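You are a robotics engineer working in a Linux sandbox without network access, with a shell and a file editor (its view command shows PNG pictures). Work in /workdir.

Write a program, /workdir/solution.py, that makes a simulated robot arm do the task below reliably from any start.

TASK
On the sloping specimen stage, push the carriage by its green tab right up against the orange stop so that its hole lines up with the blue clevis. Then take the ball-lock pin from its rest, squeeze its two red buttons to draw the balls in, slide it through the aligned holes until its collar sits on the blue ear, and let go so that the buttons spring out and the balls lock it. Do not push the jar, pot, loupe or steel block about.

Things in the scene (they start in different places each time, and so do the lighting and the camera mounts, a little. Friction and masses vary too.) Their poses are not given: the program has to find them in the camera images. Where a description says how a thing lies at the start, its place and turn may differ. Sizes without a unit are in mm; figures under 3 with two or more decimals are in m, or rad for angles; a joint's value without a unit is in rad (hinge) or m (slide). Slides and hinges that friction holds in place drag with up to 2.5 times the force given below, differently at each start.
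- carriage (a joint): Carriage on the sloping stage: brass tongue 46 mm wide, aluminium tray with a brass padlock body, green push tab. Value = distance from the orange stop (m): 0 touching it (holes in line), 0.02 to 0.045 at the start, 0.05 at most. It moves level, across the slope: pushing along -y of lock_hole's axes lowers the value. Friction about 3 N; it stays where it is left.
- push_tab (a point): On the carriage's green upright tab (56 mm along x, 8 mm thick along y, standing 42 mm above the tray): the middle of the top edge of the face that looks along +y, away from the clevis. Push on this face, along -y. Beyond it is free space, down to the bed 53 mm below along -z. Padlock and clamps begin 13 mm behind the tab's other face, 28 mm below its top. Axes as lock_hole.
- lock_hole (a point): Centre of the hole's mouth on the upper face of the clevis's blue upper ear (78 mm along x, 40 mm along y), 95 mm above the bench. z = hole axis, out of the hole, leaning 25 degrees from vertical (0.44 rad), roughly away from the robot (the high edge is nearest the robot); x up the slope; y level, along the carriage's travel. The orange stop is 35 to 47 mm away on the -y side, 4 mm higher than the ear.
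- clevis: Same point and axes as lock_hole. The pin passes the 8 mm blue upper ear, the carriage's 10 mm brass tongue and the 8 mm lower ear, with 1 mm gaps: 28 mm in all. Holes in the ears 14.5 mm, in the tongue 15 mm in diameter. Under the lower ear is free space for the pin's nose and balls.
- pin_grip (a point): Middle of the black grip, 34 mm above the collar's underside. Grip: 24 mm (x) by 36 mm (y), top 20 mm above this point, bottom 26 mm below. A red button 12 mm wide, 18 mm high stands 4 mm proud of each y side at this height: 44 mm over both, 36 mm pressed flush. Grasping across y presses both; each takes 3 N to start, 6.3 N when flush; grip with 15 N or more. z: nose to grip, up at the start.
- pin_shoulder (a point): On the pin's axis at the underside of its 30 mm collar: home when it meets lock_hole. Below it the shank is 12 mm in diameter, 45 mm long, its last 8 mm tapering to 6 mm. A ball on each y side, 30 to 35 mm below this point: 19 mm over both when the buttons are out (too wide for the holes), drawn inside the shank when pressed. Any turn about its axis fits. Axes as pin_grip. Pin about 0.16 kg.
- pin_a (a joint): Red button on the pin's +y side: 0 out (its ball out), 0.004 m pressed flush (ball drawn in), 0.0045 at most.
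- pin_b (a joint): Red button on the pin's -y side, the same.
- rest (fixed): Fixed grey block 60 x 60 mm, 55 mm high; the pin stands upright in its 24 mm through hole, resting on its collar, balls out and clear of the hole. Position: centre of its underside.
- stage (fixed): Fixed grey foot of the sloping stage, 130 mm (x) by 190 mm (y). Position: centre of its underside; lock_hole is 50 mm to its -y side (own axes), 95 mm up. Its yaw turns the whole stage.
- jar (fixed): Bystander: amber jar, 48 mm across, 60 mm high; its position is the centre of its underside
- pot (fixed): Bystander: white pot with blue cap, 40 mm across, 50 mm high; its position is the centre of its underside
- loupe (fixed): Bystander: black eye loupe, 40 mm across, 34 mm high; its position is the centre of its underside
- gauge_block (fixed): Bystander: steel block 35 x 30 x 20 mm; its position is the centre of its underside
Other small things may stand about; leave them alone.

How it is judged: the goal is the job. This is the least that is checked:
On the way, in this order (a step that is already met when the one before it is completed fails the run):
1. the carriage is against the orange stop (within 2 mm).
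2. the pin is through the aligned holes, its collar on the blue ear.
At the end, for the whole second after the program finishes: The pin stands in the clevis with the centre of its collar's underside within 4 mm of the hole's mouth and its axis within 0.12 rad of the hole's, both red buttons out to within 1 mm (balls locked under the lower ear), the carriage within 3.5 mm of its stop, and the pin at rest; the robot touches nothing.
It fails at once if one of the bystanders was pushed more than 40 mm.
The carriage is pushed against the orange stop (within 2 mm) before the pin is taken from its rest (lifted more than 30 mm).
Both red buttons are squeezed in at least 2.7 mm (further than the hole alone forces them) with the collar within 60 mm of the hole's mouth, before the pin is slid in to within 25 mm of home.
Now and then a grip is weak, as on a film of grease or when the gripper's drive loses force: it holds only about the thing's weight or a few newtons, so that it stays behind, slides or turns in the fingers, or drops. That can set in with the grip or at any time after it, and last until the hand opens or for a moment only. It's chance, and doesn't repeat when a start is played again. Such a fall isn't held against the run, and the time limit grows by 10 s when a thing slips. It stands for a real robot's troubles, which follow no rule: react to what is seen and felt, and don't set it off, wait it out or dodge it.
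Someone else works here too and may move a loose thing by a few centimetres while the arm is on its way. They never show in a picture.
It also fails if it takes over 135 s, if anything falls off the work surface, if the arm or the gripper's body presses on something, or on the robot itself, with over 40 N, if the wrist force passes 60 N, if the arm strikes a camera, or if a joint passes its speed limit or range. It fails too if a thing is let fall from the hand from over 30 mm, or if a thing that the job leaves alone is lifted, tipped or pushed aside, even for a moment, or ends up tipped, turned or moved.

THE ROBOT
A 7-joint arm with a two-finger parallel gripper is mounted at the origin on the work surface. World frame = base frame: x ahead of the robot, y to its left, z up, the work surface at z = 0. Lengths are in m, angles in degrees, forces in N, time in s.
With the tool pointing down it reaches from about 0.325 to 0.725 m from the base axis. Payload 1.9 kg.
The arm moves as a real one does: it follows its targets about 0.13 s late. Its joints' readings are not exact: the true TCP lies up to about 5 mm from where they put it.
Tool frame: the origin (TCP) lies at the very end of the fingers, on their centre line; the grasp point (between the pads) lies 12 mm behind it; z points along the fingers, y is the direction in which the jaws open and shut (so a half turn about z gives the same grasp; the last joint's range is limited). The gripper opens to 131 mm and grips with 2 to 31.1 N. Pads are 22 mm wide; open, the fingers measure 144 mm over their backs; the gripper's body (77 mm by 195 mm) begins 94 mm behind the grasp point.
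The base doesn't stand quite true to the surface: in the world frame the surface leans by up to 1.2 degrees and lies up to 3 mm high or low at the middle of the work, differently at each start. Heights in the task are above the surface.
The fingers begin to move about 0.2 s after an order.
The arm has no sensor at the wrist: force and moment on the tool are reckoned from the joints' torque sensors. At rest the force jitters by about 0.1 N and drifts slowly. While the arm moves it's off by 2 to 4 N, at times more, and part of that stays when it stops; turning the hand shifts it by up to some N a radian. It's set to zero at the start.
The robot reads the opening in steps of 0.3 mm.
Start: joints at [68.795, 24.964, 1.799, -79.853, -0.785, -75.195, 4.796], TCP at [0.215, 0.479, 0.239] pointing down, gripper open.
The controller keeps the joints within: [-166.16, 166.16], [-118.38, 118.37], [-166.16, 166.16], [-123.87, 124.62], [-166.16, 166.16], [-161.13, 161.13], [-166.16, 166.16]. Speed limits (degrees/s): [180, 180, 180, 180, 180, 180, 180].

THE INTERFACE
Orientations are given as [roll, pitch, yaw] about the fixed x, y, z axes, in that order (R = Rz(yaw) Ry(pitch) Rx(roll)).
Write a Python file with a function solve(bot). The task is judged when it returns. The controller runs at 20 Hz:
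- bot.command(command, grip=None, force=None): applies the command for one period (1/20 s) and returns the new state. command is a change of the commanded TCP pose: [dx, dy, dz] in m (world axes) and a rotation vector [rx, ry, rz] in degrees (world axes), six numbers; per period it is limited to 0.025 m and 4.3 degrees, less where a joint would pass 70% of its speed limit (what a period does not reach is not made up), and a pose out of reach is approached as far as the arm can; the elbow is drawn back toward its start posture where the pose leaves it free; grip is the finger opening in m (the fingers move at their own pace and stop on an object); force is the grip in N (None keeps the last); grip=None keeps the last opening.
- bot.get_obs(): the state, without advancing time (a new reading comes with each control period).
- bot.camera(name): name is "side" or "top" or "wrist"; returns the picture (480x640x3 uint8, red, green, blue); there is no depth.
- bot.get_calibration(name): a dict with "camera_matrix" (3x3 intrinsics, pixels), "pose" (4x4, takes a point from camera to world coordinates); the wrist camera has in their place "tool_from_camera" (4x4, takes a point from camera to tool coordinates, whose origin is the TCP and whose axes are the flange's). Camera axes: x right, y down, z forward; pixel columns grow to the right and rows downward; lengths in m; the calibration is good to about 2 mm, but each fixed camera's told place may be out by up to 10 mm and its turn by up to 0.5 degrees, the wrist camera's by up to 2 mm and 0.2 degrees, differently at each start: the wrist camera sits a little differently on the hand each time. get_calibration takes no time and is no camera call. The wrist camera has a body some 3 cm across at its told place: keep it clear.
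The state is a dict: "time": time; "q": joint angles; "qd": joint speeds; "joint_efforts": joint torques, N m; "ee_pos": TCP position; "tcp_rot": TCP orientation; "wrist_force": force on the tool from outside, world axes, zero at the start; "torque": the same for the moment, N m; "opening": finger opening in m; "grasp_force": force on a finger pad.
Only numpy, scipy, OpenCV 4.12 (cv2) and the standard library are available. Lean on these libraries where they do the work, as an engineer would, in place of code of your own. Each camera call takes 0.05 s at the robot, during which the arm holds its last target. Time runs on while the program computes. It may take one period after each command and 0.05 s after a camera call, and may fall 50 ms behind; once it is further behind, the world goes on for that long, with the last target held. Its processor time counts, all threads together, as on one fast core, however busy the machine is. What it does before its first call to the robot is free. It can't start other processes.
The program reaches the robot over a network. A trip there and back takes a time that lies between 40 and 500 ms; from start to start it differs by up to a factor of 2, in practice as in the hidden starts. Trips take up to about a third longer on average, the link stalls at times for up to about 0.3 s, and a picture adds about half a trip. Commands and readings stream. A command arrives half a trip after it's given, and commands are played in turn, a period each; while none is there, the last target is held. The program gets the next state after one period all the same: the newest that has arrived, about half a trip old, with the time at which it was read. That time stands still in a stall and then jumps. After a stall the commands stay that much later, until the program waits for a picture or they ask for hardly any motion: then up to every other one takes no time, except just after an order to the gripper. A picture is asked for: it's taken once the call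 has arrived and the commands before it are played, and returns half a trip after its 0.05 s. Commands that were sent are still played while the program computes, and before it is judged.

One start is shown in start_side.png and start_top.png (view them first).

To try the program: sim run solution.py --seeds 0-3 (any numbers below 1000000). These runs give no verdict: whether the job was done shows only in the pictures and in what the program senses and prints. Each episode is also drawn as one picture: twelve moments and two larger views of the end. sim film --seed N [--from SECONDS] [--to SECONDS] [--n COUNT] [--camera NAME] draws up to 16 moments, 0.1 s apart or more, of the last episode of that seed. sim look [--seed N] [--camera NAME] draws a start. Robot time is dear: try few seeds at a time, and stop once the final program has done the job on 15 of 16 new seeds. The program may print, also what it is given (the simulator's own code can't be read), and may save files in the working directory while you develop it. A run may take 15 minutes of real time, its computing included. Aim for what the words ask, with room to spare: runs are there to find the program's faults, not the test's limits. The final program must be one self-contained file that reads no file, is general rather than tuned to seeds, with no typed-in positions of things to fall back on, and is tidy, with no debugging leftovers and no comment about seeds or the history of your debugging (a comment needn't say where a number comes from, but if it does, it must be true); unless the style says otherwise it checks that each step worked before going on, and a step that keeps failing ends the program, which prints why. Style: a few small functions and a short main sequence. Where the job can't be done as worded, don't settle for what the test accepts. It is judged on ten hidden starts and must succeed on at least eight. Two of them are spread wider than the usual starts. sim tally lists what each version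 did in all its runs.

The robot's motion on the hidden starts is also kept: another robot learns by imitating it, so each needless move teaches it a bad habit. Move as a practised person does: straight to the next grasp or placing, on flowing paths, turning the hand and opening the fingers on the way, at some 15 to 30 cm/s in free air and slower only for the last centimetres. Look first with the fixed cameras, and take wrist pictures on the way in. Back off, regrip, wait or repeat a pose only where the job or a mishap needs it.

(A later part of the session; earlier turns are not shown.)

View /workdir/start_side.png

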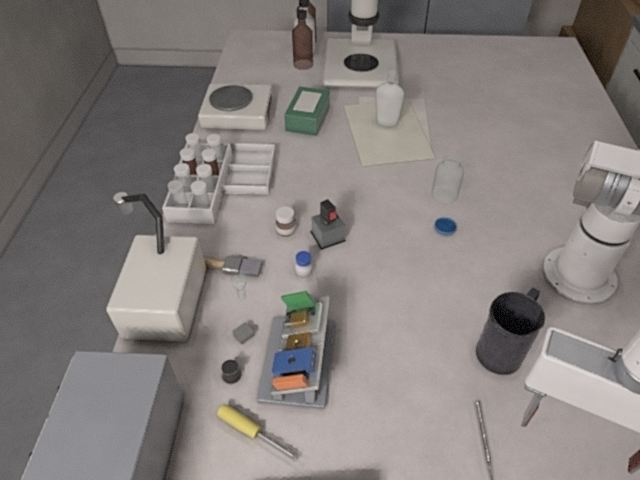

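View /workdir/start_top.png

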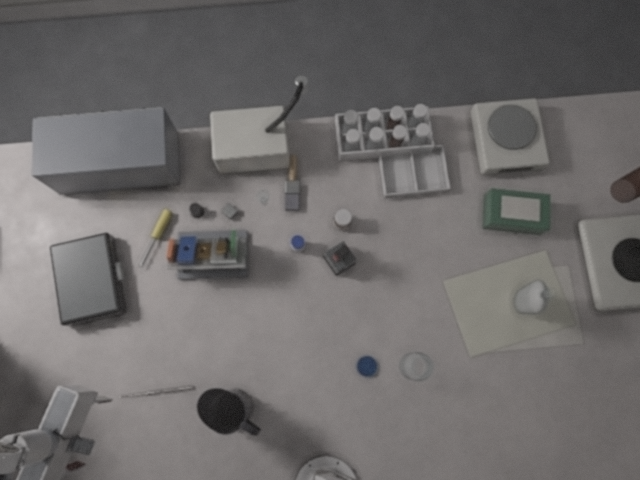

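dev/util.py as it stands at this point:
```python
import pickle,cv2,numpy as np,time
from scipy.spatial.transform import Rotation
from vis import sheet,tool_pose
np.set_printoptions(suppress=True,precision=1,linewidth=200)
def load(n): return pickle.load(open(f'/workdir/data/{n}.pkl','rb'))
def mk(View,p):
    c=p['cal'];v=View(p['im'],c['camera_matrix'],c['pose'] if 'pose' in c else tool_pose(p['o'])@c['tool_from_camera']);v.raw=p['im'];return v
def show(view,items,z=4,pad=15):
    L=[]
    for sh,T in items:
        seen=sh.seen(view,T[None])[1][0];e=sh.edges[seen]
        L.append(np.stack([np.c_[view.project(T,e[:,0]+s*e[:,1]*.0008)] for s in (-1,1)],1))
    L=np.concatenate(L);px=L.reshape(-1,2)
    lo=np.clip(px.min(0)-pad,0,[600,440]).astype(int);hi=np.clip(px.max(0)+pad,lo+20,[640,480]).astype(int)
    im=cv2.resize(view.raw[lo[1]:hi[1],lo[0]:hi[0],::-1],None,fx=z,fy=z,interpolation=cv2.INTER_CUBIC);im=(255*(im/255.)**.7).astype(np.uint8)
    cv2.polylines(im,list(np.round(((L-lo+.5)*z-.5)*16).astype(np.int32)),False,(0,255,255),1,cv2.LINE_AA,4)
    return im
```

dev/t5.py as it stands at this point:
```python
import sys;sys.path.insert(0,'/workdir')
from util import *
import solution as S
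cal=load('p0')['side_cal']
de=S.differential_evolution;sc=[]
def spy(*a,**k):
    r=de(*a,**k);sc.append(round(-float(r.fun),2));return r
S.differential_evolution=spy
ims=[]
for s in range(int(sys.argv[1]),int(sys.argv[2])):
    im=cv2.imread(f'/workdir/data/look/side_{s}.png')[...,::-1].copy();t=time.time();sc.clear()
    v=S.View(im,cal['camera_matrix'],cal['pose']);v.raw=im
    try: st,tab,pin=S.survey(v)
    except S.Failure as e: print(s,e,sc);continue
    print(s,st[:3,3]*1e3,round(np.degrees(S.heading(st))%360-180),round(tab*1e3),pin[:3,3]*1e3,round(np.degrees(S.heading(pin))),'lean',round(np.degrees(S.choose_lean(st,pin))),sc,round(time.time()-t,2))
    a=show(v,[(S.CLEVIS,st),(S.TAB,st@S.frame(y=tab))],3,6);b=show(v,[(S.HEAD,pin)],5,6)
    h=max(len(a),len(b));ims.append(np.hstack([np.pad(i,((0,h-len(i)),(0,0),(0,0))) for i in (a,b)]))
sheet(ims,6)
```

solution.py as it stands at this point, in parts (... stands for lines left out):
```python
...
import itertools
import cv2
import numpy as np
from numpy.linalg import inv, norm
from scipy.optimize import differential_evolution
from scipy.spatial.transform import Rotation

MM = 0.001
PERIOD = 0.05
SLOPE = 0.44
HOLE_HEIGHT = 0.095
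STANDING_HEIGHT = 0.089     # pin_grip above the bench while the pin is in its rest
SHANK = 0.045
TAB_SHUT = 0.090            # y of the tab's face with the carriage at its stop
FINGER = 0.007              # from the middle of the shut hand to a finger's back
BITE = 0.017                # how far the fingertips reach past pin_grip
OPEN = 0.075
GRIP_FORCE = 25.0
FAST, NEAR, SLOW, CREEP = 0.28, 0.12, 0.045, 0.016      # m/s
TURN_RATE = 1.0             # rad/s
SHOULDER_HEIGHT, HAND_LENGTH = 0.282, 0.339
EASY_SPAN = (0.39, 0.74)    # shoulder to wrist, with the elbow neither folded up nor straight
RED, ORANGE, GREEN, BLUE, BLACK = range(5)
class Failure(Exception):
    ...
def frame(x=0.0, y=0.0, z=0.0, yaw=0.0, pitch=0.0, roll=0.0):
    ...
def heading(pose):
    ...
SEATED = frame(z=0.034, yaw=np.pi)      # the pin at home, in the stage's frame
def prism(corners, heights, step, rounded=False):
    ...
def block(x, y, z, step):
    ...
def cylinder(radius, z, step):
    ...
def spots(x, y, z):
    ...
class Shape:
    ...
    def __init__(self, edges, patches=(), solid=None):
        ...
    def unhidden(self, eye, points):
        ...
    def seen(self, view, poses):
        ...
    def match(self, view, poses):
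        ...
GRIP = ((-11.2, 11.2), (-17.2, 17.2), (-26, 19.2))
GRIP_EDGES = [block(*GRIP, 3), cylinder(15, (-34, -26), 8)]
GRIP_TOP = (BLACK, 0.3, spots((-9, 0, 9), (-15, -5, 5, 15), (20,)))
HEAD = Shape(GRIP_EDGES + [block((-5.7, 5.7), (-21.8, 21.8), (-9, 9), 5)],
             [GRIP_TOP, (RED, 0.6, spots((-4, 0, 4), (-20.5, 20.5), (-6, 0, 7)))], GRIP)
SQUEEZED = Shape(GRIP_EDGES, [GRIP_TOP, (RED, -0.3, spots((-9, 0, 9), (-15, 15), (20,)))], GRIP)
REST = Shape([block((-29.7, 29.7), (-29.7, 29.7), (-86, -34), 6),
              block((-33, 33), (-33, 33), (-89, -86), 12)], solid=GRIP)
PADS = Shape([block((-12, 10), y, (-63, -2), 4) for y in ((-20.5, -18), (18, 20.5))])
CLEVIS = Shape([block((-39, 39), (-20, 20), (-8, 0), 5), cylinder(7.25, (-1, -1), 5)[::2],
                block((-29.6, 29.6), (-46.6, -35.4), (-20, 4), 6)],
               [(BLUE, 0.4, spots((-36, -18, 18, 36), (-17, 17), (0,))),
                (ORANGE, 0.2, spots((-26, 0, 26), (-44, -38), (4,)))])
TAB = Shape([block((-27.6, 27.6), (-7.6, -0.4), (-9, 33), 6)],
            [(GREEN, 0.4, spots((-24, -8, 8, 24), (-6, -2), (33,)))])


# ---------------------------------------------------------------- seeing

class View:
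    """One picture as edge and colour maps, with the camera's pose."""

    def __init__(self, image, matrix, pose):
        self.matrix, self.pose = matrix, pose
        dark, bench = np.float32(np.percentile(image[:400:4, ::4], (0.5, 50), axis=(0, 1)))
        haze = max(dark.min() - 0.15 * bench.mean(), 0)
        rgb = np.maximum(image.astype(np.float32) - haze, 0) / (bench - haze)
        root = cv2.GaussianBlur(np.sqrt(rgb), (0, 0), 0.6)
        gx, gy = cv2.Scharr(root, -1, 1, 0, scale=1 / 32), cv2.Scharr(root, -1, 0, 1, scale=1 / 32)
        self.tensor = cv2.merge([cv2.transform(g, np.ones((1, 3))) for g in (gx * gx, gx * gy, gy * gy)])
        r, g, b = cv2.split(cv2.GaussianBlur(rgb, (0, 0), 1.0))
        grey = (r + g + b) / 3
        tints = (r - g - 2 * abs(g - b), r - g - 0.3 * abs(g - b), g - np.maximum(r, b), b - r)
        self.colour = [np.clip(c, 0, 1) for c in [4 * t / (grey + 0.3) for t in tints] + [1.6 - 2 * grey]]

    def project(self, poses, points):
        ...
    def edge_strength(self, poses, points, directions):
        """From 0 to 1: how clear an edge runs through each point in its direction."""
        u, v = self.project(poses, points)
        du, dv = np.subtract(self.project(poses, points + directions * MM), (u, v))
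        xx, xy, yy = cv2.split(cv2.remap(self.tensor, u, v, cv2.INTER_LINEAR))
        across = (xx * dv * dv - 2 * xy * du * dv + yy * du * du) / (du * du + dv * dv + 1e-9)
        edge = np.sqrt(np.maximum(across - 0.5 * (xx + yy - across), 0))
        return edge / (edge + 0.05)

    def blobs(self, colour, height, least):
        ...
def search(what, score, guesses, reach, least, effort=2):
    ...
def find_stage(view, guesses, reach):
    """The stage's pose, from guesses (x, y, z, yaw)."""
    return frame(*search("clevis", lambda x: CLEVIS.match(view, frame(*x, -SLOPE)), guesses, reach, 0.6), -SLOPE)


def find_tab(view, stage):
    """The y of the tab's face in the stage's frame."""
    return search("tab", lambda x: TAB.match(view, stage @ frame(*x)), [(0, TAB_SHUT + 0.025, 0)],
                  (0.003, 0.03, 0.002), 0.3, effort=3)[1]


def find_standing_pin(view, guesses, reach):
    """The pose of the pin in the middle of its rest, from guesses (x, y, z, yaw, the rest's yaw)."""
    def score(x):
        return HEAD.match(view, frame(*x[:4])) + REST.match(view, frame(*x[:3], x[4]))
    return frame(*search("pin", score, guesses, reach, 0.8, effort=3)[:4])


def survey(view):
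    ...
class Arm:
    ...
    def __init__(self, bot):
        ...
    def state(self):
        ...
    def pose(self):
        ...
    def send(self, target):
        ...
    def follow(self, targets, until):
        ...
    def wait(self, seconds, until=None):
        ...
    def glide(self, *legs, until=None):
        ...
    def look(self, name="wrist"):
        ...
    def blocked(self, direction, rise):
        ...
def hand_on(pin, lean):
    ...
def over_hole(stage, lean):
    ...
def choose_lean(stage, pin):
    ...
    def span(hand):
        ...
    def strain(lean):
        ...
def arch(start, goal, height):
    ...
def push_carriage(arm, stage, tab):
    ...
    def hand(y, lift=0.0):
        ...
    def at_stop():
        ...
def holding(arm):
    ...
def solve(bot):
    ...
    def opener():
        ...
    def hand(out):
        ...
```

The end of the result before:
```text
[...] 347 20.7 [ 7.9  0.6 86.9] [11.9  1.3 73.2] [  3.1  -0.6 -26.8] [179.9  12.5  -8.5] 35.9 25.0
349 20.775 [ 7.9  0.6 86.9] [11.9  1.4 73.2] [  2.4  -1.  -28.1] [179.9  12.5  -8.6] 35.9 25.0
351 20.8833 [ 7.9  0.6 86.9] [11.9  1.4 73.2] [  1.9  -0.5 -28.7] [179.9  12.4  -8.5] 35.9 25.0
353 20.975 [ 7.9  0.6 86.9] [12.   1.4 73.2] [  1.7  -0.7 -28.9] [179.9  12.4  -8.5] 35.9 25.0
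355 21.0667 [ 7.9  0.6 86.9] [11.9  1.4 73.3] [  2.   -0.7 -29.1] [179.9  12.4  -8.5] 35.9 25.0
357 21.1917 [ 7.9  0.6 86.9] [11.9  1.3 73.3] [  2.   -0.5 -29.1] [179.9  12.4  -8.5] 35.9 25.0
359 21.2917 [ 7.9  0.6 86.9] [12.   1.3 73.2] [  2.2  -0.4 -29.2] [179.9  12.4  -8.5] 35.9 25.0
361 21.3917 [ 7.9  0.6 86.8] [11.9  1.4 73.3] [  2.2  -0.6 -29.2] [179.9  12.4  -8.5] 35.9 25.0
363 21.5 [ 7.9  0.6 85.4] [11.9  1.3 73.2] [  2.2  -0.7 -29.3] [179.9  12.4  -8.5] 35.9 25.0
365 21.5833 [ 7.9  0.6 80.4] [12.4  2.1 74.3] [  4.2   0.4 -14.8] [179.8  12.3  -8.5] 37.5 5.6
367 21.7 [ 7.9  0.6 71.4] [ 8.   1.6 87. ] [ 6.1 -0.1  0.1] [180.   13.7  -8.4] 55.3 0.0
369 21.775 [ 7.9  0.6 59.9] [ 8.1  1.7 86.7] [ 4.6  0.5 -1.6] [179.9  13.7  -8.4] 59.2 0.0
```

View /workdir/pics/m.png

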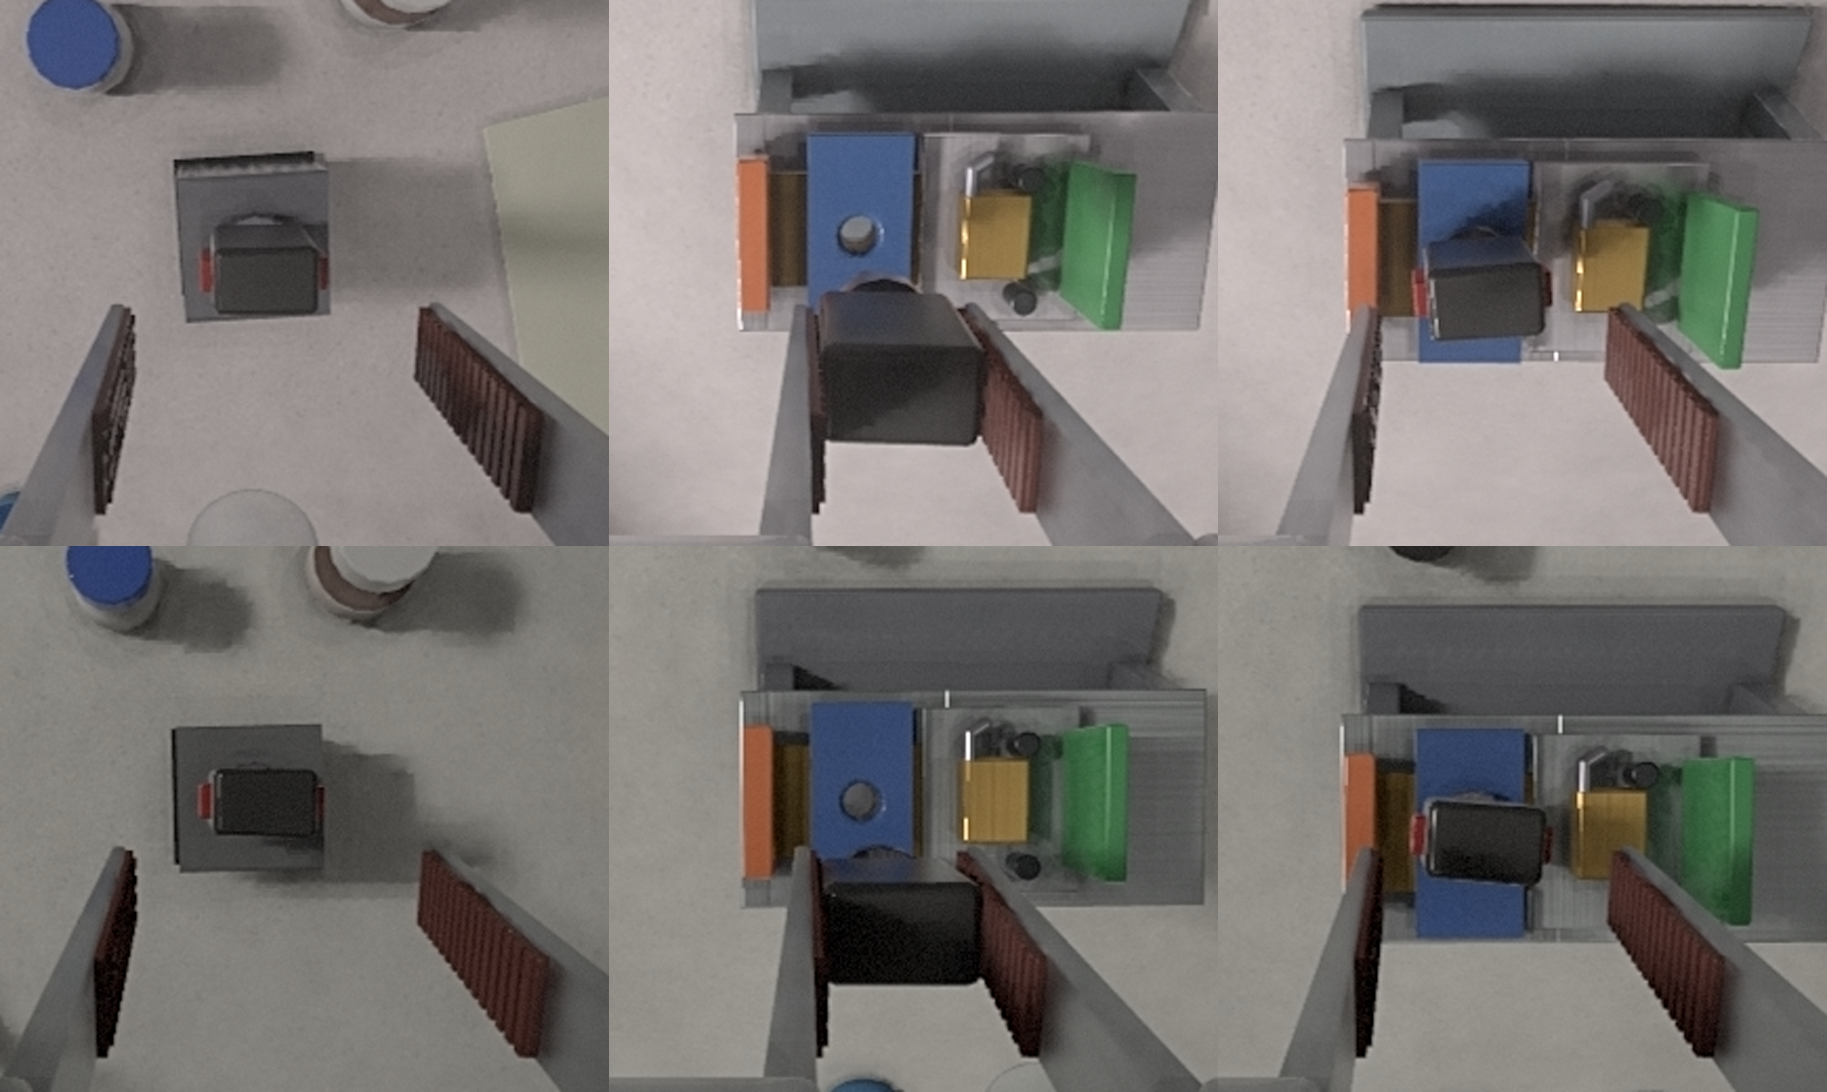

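```bash
cd /workdir/dev; cat > t6.py <<'E'
import sys;sys.path.insert(0,'/workdir')
from util import *
import solution as S
from solution import *
from scipy.optimize import minimize
ims=[]
for n,x0,idx in (('r2',[.446,.317,.096,2.845],(1,3)),('r3',[.578,-.162,.0915,2.99],(1,3)),('r1',[.46,-.131,.091,3.2],(1,5,6))):
    P=load(n)['pics']
    for i in idx:
        v=mk(View,P[i]);out=[]
        for dz in np.arange(-8,9,2)*1e-3:
            r=differential_evolution(lambda x:-CLEVIS.match(v,frame(x[0],x[1],x0[2]+dz,x[2],-SLOPE)),[(x0[0]-.01,x0[0]+.01),(x0[1]-.01,x0[1]+.01),(x0[3]-.05,x0[3]+.05)],vectorized=True,updating='deferred',tol=1e-4,polish=False)
            out.append((-r.fun,frame(r.x[0],r.x[1],x0[2]+dz,r.x[2],-SLOPE)))
        print(n,i,np.array([o[0] for o in out])*100)
        st=max(out,key=lambda o:o[0])[1];print((inv(v.pose)@st)[:3,3]*1e3,find_tab(v,st))
        if i==3: 
            ims+=[show(v,[(CLEVIS,s)],7,8) for s in (st,out[4][1])]
sheet(ims,2)
E
python3 t6.py
```

View /workdir/pics/m.png

```text
r2 1 [113.9 116.1 117.7 119.  119.5 118.8 116.8 114.  110.1]
[-135.6    2.5  294.2] 0.1310338261730311
r2 3 [ 98.   99.9 101.3 101.8 102.4 102.1 100.6  98.9  95.4]
[ 22.5  -6.3 276.1] 0.09193054129667781
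r3 1 [118.3 121.  122.8 124.  124.4 124.  123.2 121.6 119.6]
[-117.4    2.2  300.3] 0.1356441656930449
r3 3 [97.2 98.  97.8 97.4 96.3 95.5 94.4 93.1 91.8]
[ 23.7  -0.1 285.3] 0.09159478772622806
r1 1 [116.1 118.  119.5 120.4 120.4 120.  118.7 117.4 115.4]
[-118.5    5.6  308.8] 0.12521680496065257
r1 5 [103.8 104.9 105.3 104.9 104.2 102.6 101.2  98.8  96.7]
[ 21.3  -7.  320.6] 0.09265127015755507
r1 6 [93.4 94.7 95.4 97.3 98.4 98.3 97.5 94.2 89.3]
[ 19.2   1.8 275.5] 0.09156032651290098
```

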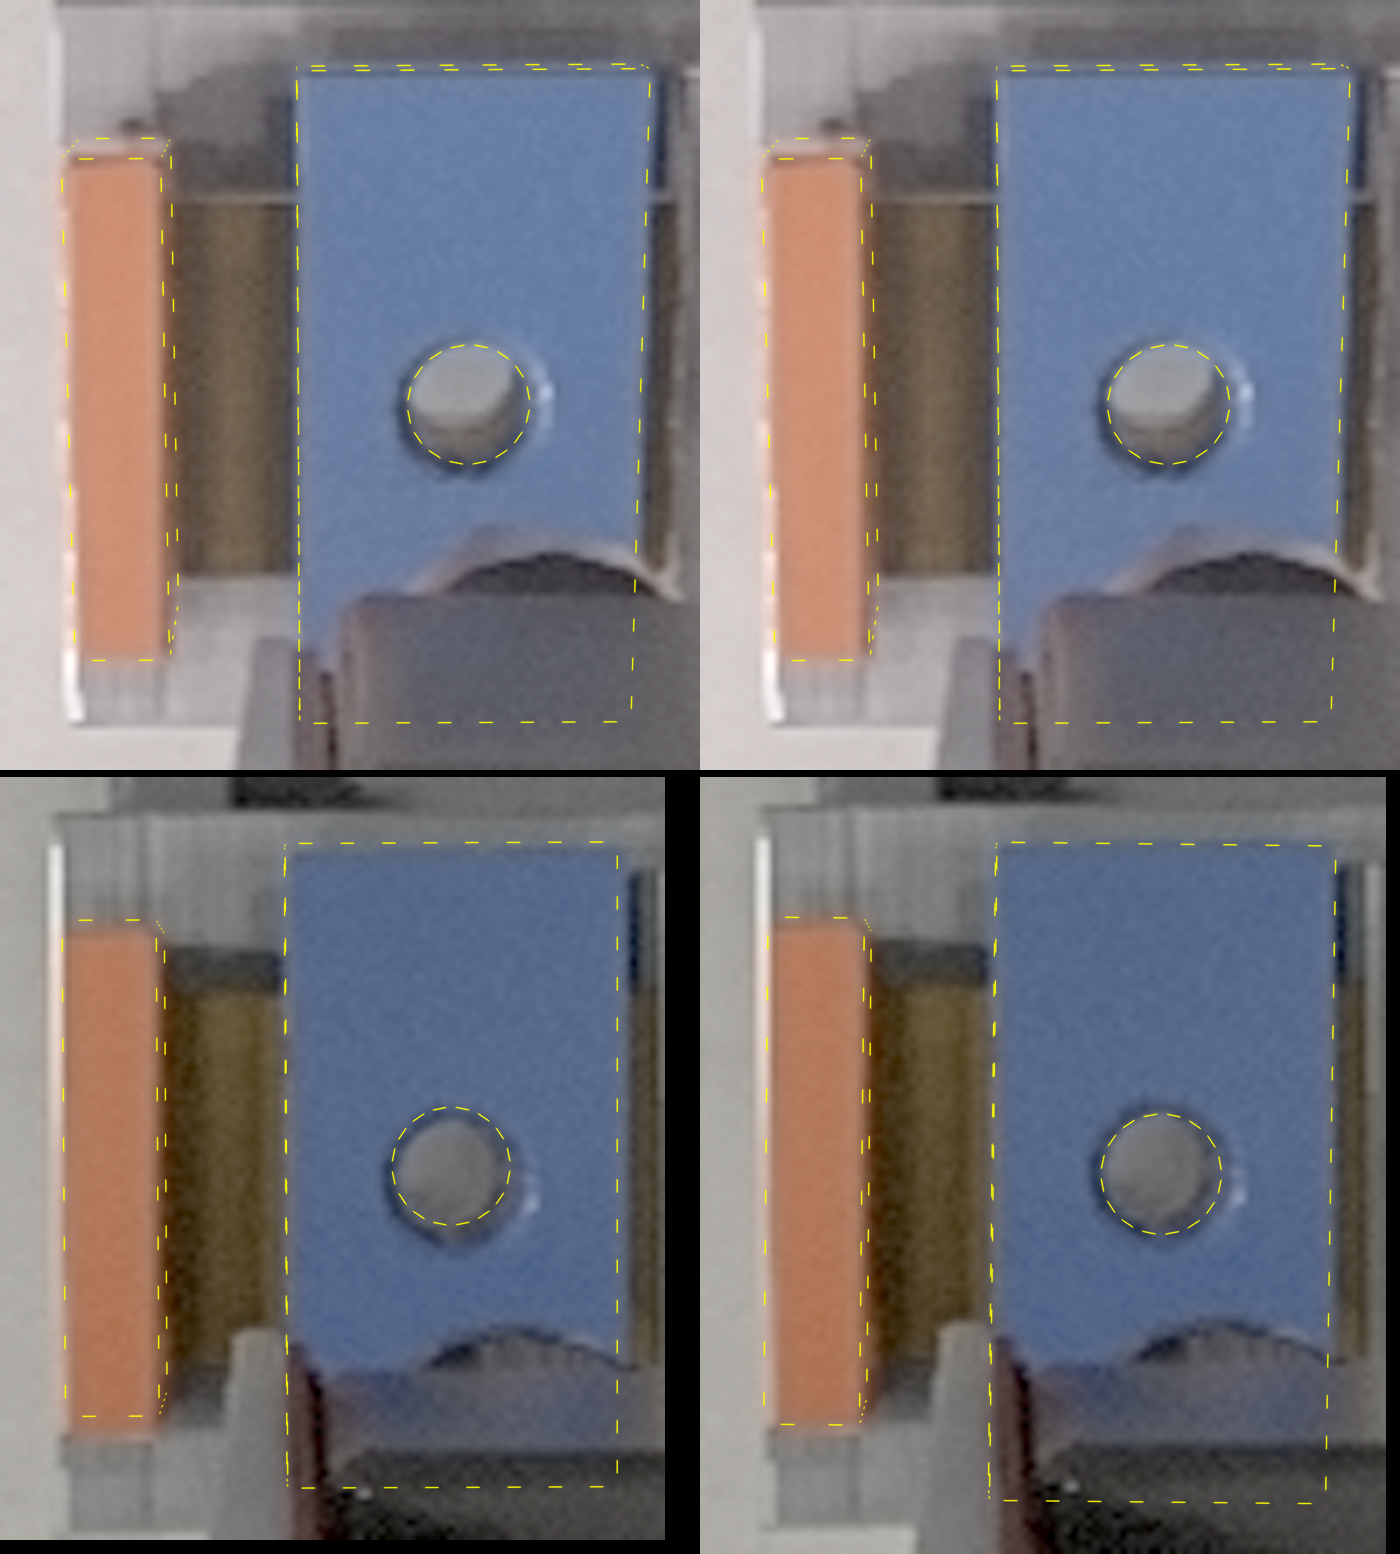

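```bash
cd /workdir; python3 - <<'E'
s=open('solution.py').read()
s=s.replace('''        self.tensor = cv2.merge([cv2.transform(g, np.ones((1, 3))) for g in (gx * gx, gx * gy, gy * gy)])
''','''        xx, xy, yy = (cv2.transform(g, np.ones((1, 3))) for g in (gx * gx, gx * gy, gy * gy))
        strongest = cv2.blur(cv2.dilate(xx + yy, np.ones((5, 5))), (3, 3)) + 0.03 ** 2
        self.tensor = cv2.merge([xx / strongest, xy / strongest, yy / strongest])
''')
s=s.replace('''        edge = np.sqrt(np.maximum(across - 0.5 * (xx + yy - across), 0))
        return edge / (edge + 0.05)
''','''        return np.maximum(across - 0.5 * (xx + yy - across), 0) ** 0.75
''')
s=s.replace("TAB_SHUT = 0.090 ","TAB_SHUT = 0.092 ")
s=s.replace('''

# ---------------------------------------------------------------- seeing''','''# With the carriage shut and the held pin hiding the ear's high end.
SHUT = Shape([CLEVIS.edges[(CLEVIS.edges[:, 0, 0] < 0.012) | (CLEVIS.edges[:, 0, 1] < -0.03)],
              block((-27.6, 27.6), (TAB_SHUT / MM - 7.6, TAB_SHUT / MM - 0.4), (-9, 33), 8)])


# ---------------------------------------------------------------- seeing''')
open('solution.py','w').write(s)
E
cat > dev/t6.py <<'E'
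import sys;sys.path.insert(0,'/workdir')
from util import *
import solution as S
from solution import *
ims=[]
for n,x0,idx in (('r2',[.446,.317,.096,2.845],(1,3)),('r3',[.578,-.162,.0915,2.99],(1,3)),('r1',[.46,-.131,.091,3.2],(1,5,6)),('e0',[.471,.289,.102,np.pi-.33],(2,3,4)),('e1',[.419,-.228,.098,np.pi+.315],(2,3,4))):
    P=load(n)['pics']
    for i in idx:
        v=mk(View,P[i]);out=[];M=SHUT if i>1 and n[0]=='r' else CLEVIS
        for dz in np.arange(-8,9,2)*1e-3:
            r=differential_evolution(lambda x:-M.match(v,frame(x[0],x[1],x0[2]+dz,x[2],-SLOPE)),[(x0[0]-.01,x0[0]+.01),(x0[1]-.01,x0[1]+.01),(x0[3]-.05,x0[3]+.05)],vectorized=True,updating='deferred',tol=1e-4,polish=False)
            out.append((-r.fun,frame(r.x[0],r.x[1],x0[2]+dz,r.x[2],-SLOPE)))
        x=search('',lambda x:M.match(v,frame(*x,-SLOPE)),[x0],(.008,.008,.008,.04),0);st=frame(*x,-SLOPE)
        print(n,i,np.array([o[0] for o in out])*100,x*[1e3,1e3,1e3,57.3],round(find_tab(v,st)*1e3,1))
        if M is SHUT: ims+=[show(v,[(M,st)],5,8)]
sheet(ims,2)
E
cd dev; python3 t6.py; python3 t5.py 0 24
```

```text
r2 1 [ 94.1  93.4  95.8 101.8 106.5 106.  101.9  95.7  90. ] [446.1 317.   96.5 163.1] 130.8
r2 3 [44.8 48.4 58.1 66.4 66.1 59.5 55.2 50.7 46.1] [443.3 317.5  95.  163.1] 91.6
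r3 1 [ 92.3  92.1  92.5  93.9  97.1  99.8 100.1  98.5  94.4] [ 579.8 -164.3   95.2  171.7] 133.4
r3 3 [44.5 51.2 53.2 53.8 50.2 45.1 40.9 38.  36.8] [ 578.4 -162.5   89.2  171.1] 90.7
r1 1 [ 98.6  99.  101.6 106.  109.  109.7 107.6 103.6  98.5] [ 460.3 -131.6   92.6  184.1] 124.2
r1 5 [42.9 49.8 56.2 59.8 59.5 54.3 48.8 45.4 43.5] [ 458.5 -130.    89.7  183.2] 91.8
r1 6 [41.5 42.6 51.4 56.1 53.5 45.7 41.1 37.3 35. ] [ 459.7 -129.3   89.5  182.8] 91.6
e0 2 [ 96.  101.4 106.  108.5 108.9 107.3 104.3  99.4  94.2] [471.5 289.4 101.5 161. ] 112.5
e0 3 [83.  84.6 86.2 89.5 92.3 92.5 93.4 92.4 89.4] [473.8 289.6 106.9 162. ] 109.2
e0 4 [80.1 83.2 86.4 89.7 91.9 95.6 96.4 93.9 89.9] [470.9 290.5 105.4 162.2] 110.7
e1 2 [ 97.5 100.8 105.  108.2 109.  107.8 103.4  97.2  91.2] [ 418.1 -228.1   98.1  197.8] 130.8
e1 3 [82.2 83.3 87.7 91.7 90.6 87.  82.9 80.8 78.9] [ 419.2 -227.3   96.4  198.3] 131.6
e1 4 [85.8 86.8 87.4 89.2 94.3 97.5 98.2 96.5 93.7] [ 419.6 -227.5  101.6  197.4] 131.1
0 [465.  291.   95.5] -20 111 [456.5 -70.9  88.8] 32 lean 0 [0.86, 0.06, 0.18, 0.04, 0.04, 0.94, 0.18, -0.36, 0.39, 0.68] 0.68
1 [ 430.  -241.5   94.5] 21 125 [500.7 173.1  88.1] -1 lean 0 [0.86, 0.06, 0.16, 0.93, -0.18, 0.26, 0.66] 0.57
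2 [488.9 295.5  94. ] -17 124 [ 498.2 -120.3   89.2] -26 lean 0 [0.75, -0.0, 0.18, 0.04, 0.1, 0.97, 0.24, 0.51] 0.62
3 [476.  -99.5  95. ] 4 119 [577.3  67.6  88.1] -6 lean 0 [0.07, 0.85, 0.17, 0.03, 0.07, 1.09, 0.25, -0.12, 0.58] 0.88
4 [445.1 318.5  94.4] -13 128 [ 490.7 -234.    88.9] 0 lean 0 [0.92, 0.16, 0.06, 0.27, -0.07, 1.13, 0.62] 0.6
5 cannot see the pin [0.1, 0.72, 0.17, 0.04, 0.3, -0.04, 0.77]
6 [442.4 170.3  94.1] -4 130 [631.7 -74.2  88.1] 5 lean 0 [0.74, 0.02, 0.17, 0.09, 1.07, -0.19, 0.3, 0.6] 0.57
7 [ 565.2 -226.8   94.6] -9 133 [581.8  82.2  88.3] -7 lean 13 [0.69, 0.14, 0.04, -0.02, 1.07, 0.26, 0.52] 0.57
8 [466.6 193.1  95.2] 14 112 [ 561.8 -100.5   89.4] -15 lean 0 [0.74, 0.12, -0.0, -0.0, 0.95, -0.22, 0.07, 0.07, 0.46] 0.78
9 [548.6 -64.8  94.7] 12 126 [576.3 128.1  88. ] -22 lean 2 [0.87, 0.11, 0.15, 0.05, 0.16, -0.1, 0.9, 0.58] 0.64
10 [602.1 314.   94. ] -14 125 [ 508.5 -146.5   89. ] 6 lean 24 [0.71, 0.14, -0.01, 0.13, 0.0, 1.05, 0.35] 0.67
11 [423.3 304.   94.3] -16 118 [ 587.  -178.7   89.5] -24 lean 0 [0.95, 0.16, 0.08, 0.26, 0.22, 0.89, 0.59] 0.49
12 [529.5 -67.4  94.3] -13 121 [501.1 212.   89. ] -18 lean 0 [0.8, 0.04, 0.19, 0.0, 0.95, 0.27, 0.56] 0.6
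13 [508.7  24.5  94. ] -10 116 [549.4 238.8  88. ] -14 lean 0 [0.84, 0.07, -0.02, 0.18, 0.09, 1.05, 0.28, 0.54] 0.72
14 [640.5  -2.5  95.8] 15 119 [565.5 213.6  88.1] 22 lean 18 [0.81, 0.01, 0.05, 0.16, 0.83, 0.16, -0.22, 0.54] 0.52
15 [509.1 341.3  94.2] -20 130 [ 481.  -297.6   89.3] -3 lean 6 [0.92, 0.2, 0.18, 0.14, 0.31, -0.09, 1.08, 0.55] 0.5
16 [459.5 -49.3  94.4] 1 129 [392.5 240.4  88.1] 12 lean 0 [0.92, -0.04, 0.2, 0.28, 0.98, 0.58] 0.39
17 [556.  203.2  94.7] -4 138 [ 459.4 -245.9   89.9] -24 lean 9 [0.79, 0.06, 0.19, 0.12, 0.27, 1.03, 0.68] 0.39
18 [ 472.3 -226.6   95. ] -17 133 [542.3 128.8  88.1] -2 lean 0 [0.17, 0.7, 0.17, 0.0, -0.02, 0.97, 0.34, 0.57] 0.66
19 [ 601.6 -117.6   95.6] -18 122 [409.2 201.6  88.1] -14 lean 14 [0.82, -0.07, 0.2, 0.13, 1.14, 0.3, 0.61] 0.58
20 [ 500.4 -282.    96. ] 7 123 [526.5 205.4  89.3] -3 lean 2 [0.66, 0.03, 0.15, 0.11, 1.18, -0.14, 0.31, 0.36] 0.65
21 [491.2 325.8  94. ] -15 112 [ 420.1 -103.8   88. ] 18 lean 1 [0.82, -0.01, 0.13, -0.01, 0.9, 0.58, -0.26, 0.56] 0.55
22 [458.4 -48.1  94. ] 10 116 [611.9 174.4  89.1] 9 lean 0 [0.72, 0.01, 0.11, 0.95, -0.19, 0.17, 0.44] 0.46
23 [456.3 177.6  95.3] -14 126 [ 622.1 -114.6   88.2] -16 lean 0 [0.85, 0.17, 0.11, 0.07, 0.32, 0.16, 1.08, 0.61] 0.54
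```

```bash
cd /workdir; sed -i 's/guesses, reach, 0.6), -SLOPE)/guesses, reach, 0.45), -SLOPE)/; s/score, guesses, reach, 0.8, effort=3/score, guesses, reach, 0.55, effort=3/; s/(0.003, 0.03, 0.002), 0.3, effort=3/(0.003, 0.03, 0.002), 0.2, effort=3/' solution.py
cat > dev/t7.py <<'E'
import sys;sys.path.insert(0,'/workdir')
from util import *
import solution as S
from solution import *
ims=[];im2=[]
for n,x0,lean,idx in (('r2',[.455,-.257,.094,0],0,(3,)),('r3',[.541,.194,.092,-.5],.2,(3,)),('r1',[.566,.047,.089,-.1],0,(3,4,5,6))):
    d=load(n);P=d['pics']
    v=mk(View,P[2])
    for r in range(3):
        pin=find_standing_pin(v,[np.r_[x0,0]+r*.003],(0.035, 0.035, 0.018, 0.4, np.pi / 4));print(n,pin[:3,3]*1e3,np.degrees(heading(pin)))
    im2.append(show(v,[(HEAD,pin)],8,8))
    j=next(i for i in range(P[2]['i'],len(d['log'])) if d['log'][i][2]['grasp_force']>15)
    held=inv(tool_pose(d['log'][j+1][2]))@pin;print('held',held[:3,3]*1e3)
    for i in idx:
        v=mk(View,P[i]);tool=tool_pose(P[i]['o'])
        y=search("pads", lambda x: PADS.match(v, tool @ frame(*x)), [(0, 0, 0)], (0.003, 0.004, 0.003), 0)
        h=frame(held[0,3],y[1],held[2,3],0,lean,np.pi)
        out=[]
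        for dz in np.arange(-10,11,2)*1e-3:
            r=differential_evolution(lambda x:-SQUEEZED.match(v,tool@h@frame(x[0],0,dz,0,x[1])),[(-.01,.01),(-.4,.4)],vectorized=True,updating='deferred',tol=1e-4,polish=False,popsize=30)
            out.append([dz*1e3,-r.fun*100,r.x[0]*1e3,r.x[1]*57.3])
        out=np.array(out);print(n,i,'pads',y*1e3);print(out.T)
        b=out[out[:,1].argmax()]
        ims.append(show(v,[(SQUEEZED,tool@h@frame(b[2]/1e3,0,b[0]/1e3,0,b[3]/57.3))],5,8))
sheet(ims+im2,3)
E
cd dev; python3 t7.py
```

View /workdir/pics/m.png

```text
r2 [ 454.3 -257.    94.9] -0.9921988598473261
r2 [ 454.4 -257.    95.1] -0.9648772886817857
r2 [ 454.4 -257.    95.3] -0.7210881496764279
held [  0.2  -0.3 -17.9]
r2 3 pads [ 1.  -0.3 -2.3]
[[-10.   -8.   -6.   -4.   -2.    0.    2.    4.    6.    8.   10. ]
 [ 56.7  50.9  54.5  56.   61.   61.6  57.8  52.4  45.7  40.7  36.3]
 [ -9.8  -1.3  -1.5  -0.3   0.4   1.    1.8   2.7   3.5   9.9   7.7]
 [ 20.8   0.7  -1.3   1.8   2.1   2.2   2.7   3.2   3.4  16.5  -4.2]]
r3 [541.6 194.8  96.1] -30.08842516543833
r3 [541.6 194.8  96.2] -30.050365193110984
r3 [541.6 194.8  96. ] -29.839473534526302
held [  0.6  -0.1 -19. ]
r3 3 pads [ 1.7  0.5 -1.4]
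[[-10.   -8.   -6.   -4.   -2.    0.    2.    4.    6.    8.   10. ]
 [ 61.   60.1  64.1  63.8  58.   50.8  43.9  38.1  36.   32.8  31.8]
 [ -6.5  -5.4  -4.5  -3.2  -1.7  -0.5   4.7   5.2   9.2  10.   -3. ]
 [ 22.3  22.5  22.8  22.9  22.7  22.9  13.4  15.6   8.9  11.   21.9]]
r1 [566.3  47.7  88.7] -7.576193205286294
r1 [566.2  47.7  88.9] -7.524673506783306
r1 [568.9  48.   96.9] -6.841689524736095
held [  2.9  -1.4 -25.6]
r1 3 pads [ 0.1 -0.  -2.3]
[[-10.   -8.   -6.   -4.   -2.    0.    2.    4.    6.    8.   10. ]
 [ 50.9  53.7  51.3  48.3  48.1  46.5  43.6  42.6  41.4  44.7  41.7]
 [ -3.5  -2.7  -2.    1.2   0.6   2.1   3.7   4.8   6.    9.    5.8]
 [ -0.5  -0.2   0.2 -10.4  -1.1  -3.1  -5.8  -5.8  -6.2  17.9   4.7]]
r1 4 pads [ 0.2  0.  -2.7]
[[-10.   -8.   -6.   -4.   -2.    0.    2.    4.    6.    8.   10. ]
 [ 54.8  57.3  52.3  49.4  47.7  43.8  42.8  42.2  44.1  47.   39.8]
 [ -3.5  -2.7  -2.   -1.    0.8   4.2   5.1   4.8   3.7   4.4   8.8]
 [ -0.5  -0.    0.3   1.   -2.4 -16.3 -14.8  -5.8   5.2   5.7  -9.8]]
r1 5 pads [ 0.2 -0.  -2.9]
[[-10.   -8.   -6.   -4.   -2.    0.    2.    4.    6.    8.   10. ]
 [ 54.8  58.   56.5  51.6  47.5  42.9  40.6  37.2  37.7  39.9  35.8]
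 [ -3.4  -2.8  -2.5  -1.   -0.1   2.   -0.5   4.8   6.2   4.4   5.2]
 [ -0.4  -0.2   2.6   1.    1.8  -2.7  11.6  -5.8  -7.    5.8   6.9]]
r1 6 pads [0.1 0.1 0.9]
[[-10.   -8.   -6.   -4.   -2.    0.    2.    4.    6.    8.   10. ]
 [ 53.5  55.3  48.1  46.   46.1  41.8  39.8  39.3  39.4  42.1  40.8]
 [ -3.5  -2.9  -7.3  -1.    0.9   0.8   4.2   3.9   3.6   4.4   5. ]
 [ -0.7  -0.6  19.    1.   -2.9   2.6  10.3   7.2   5.    5.7   7.5]]
```

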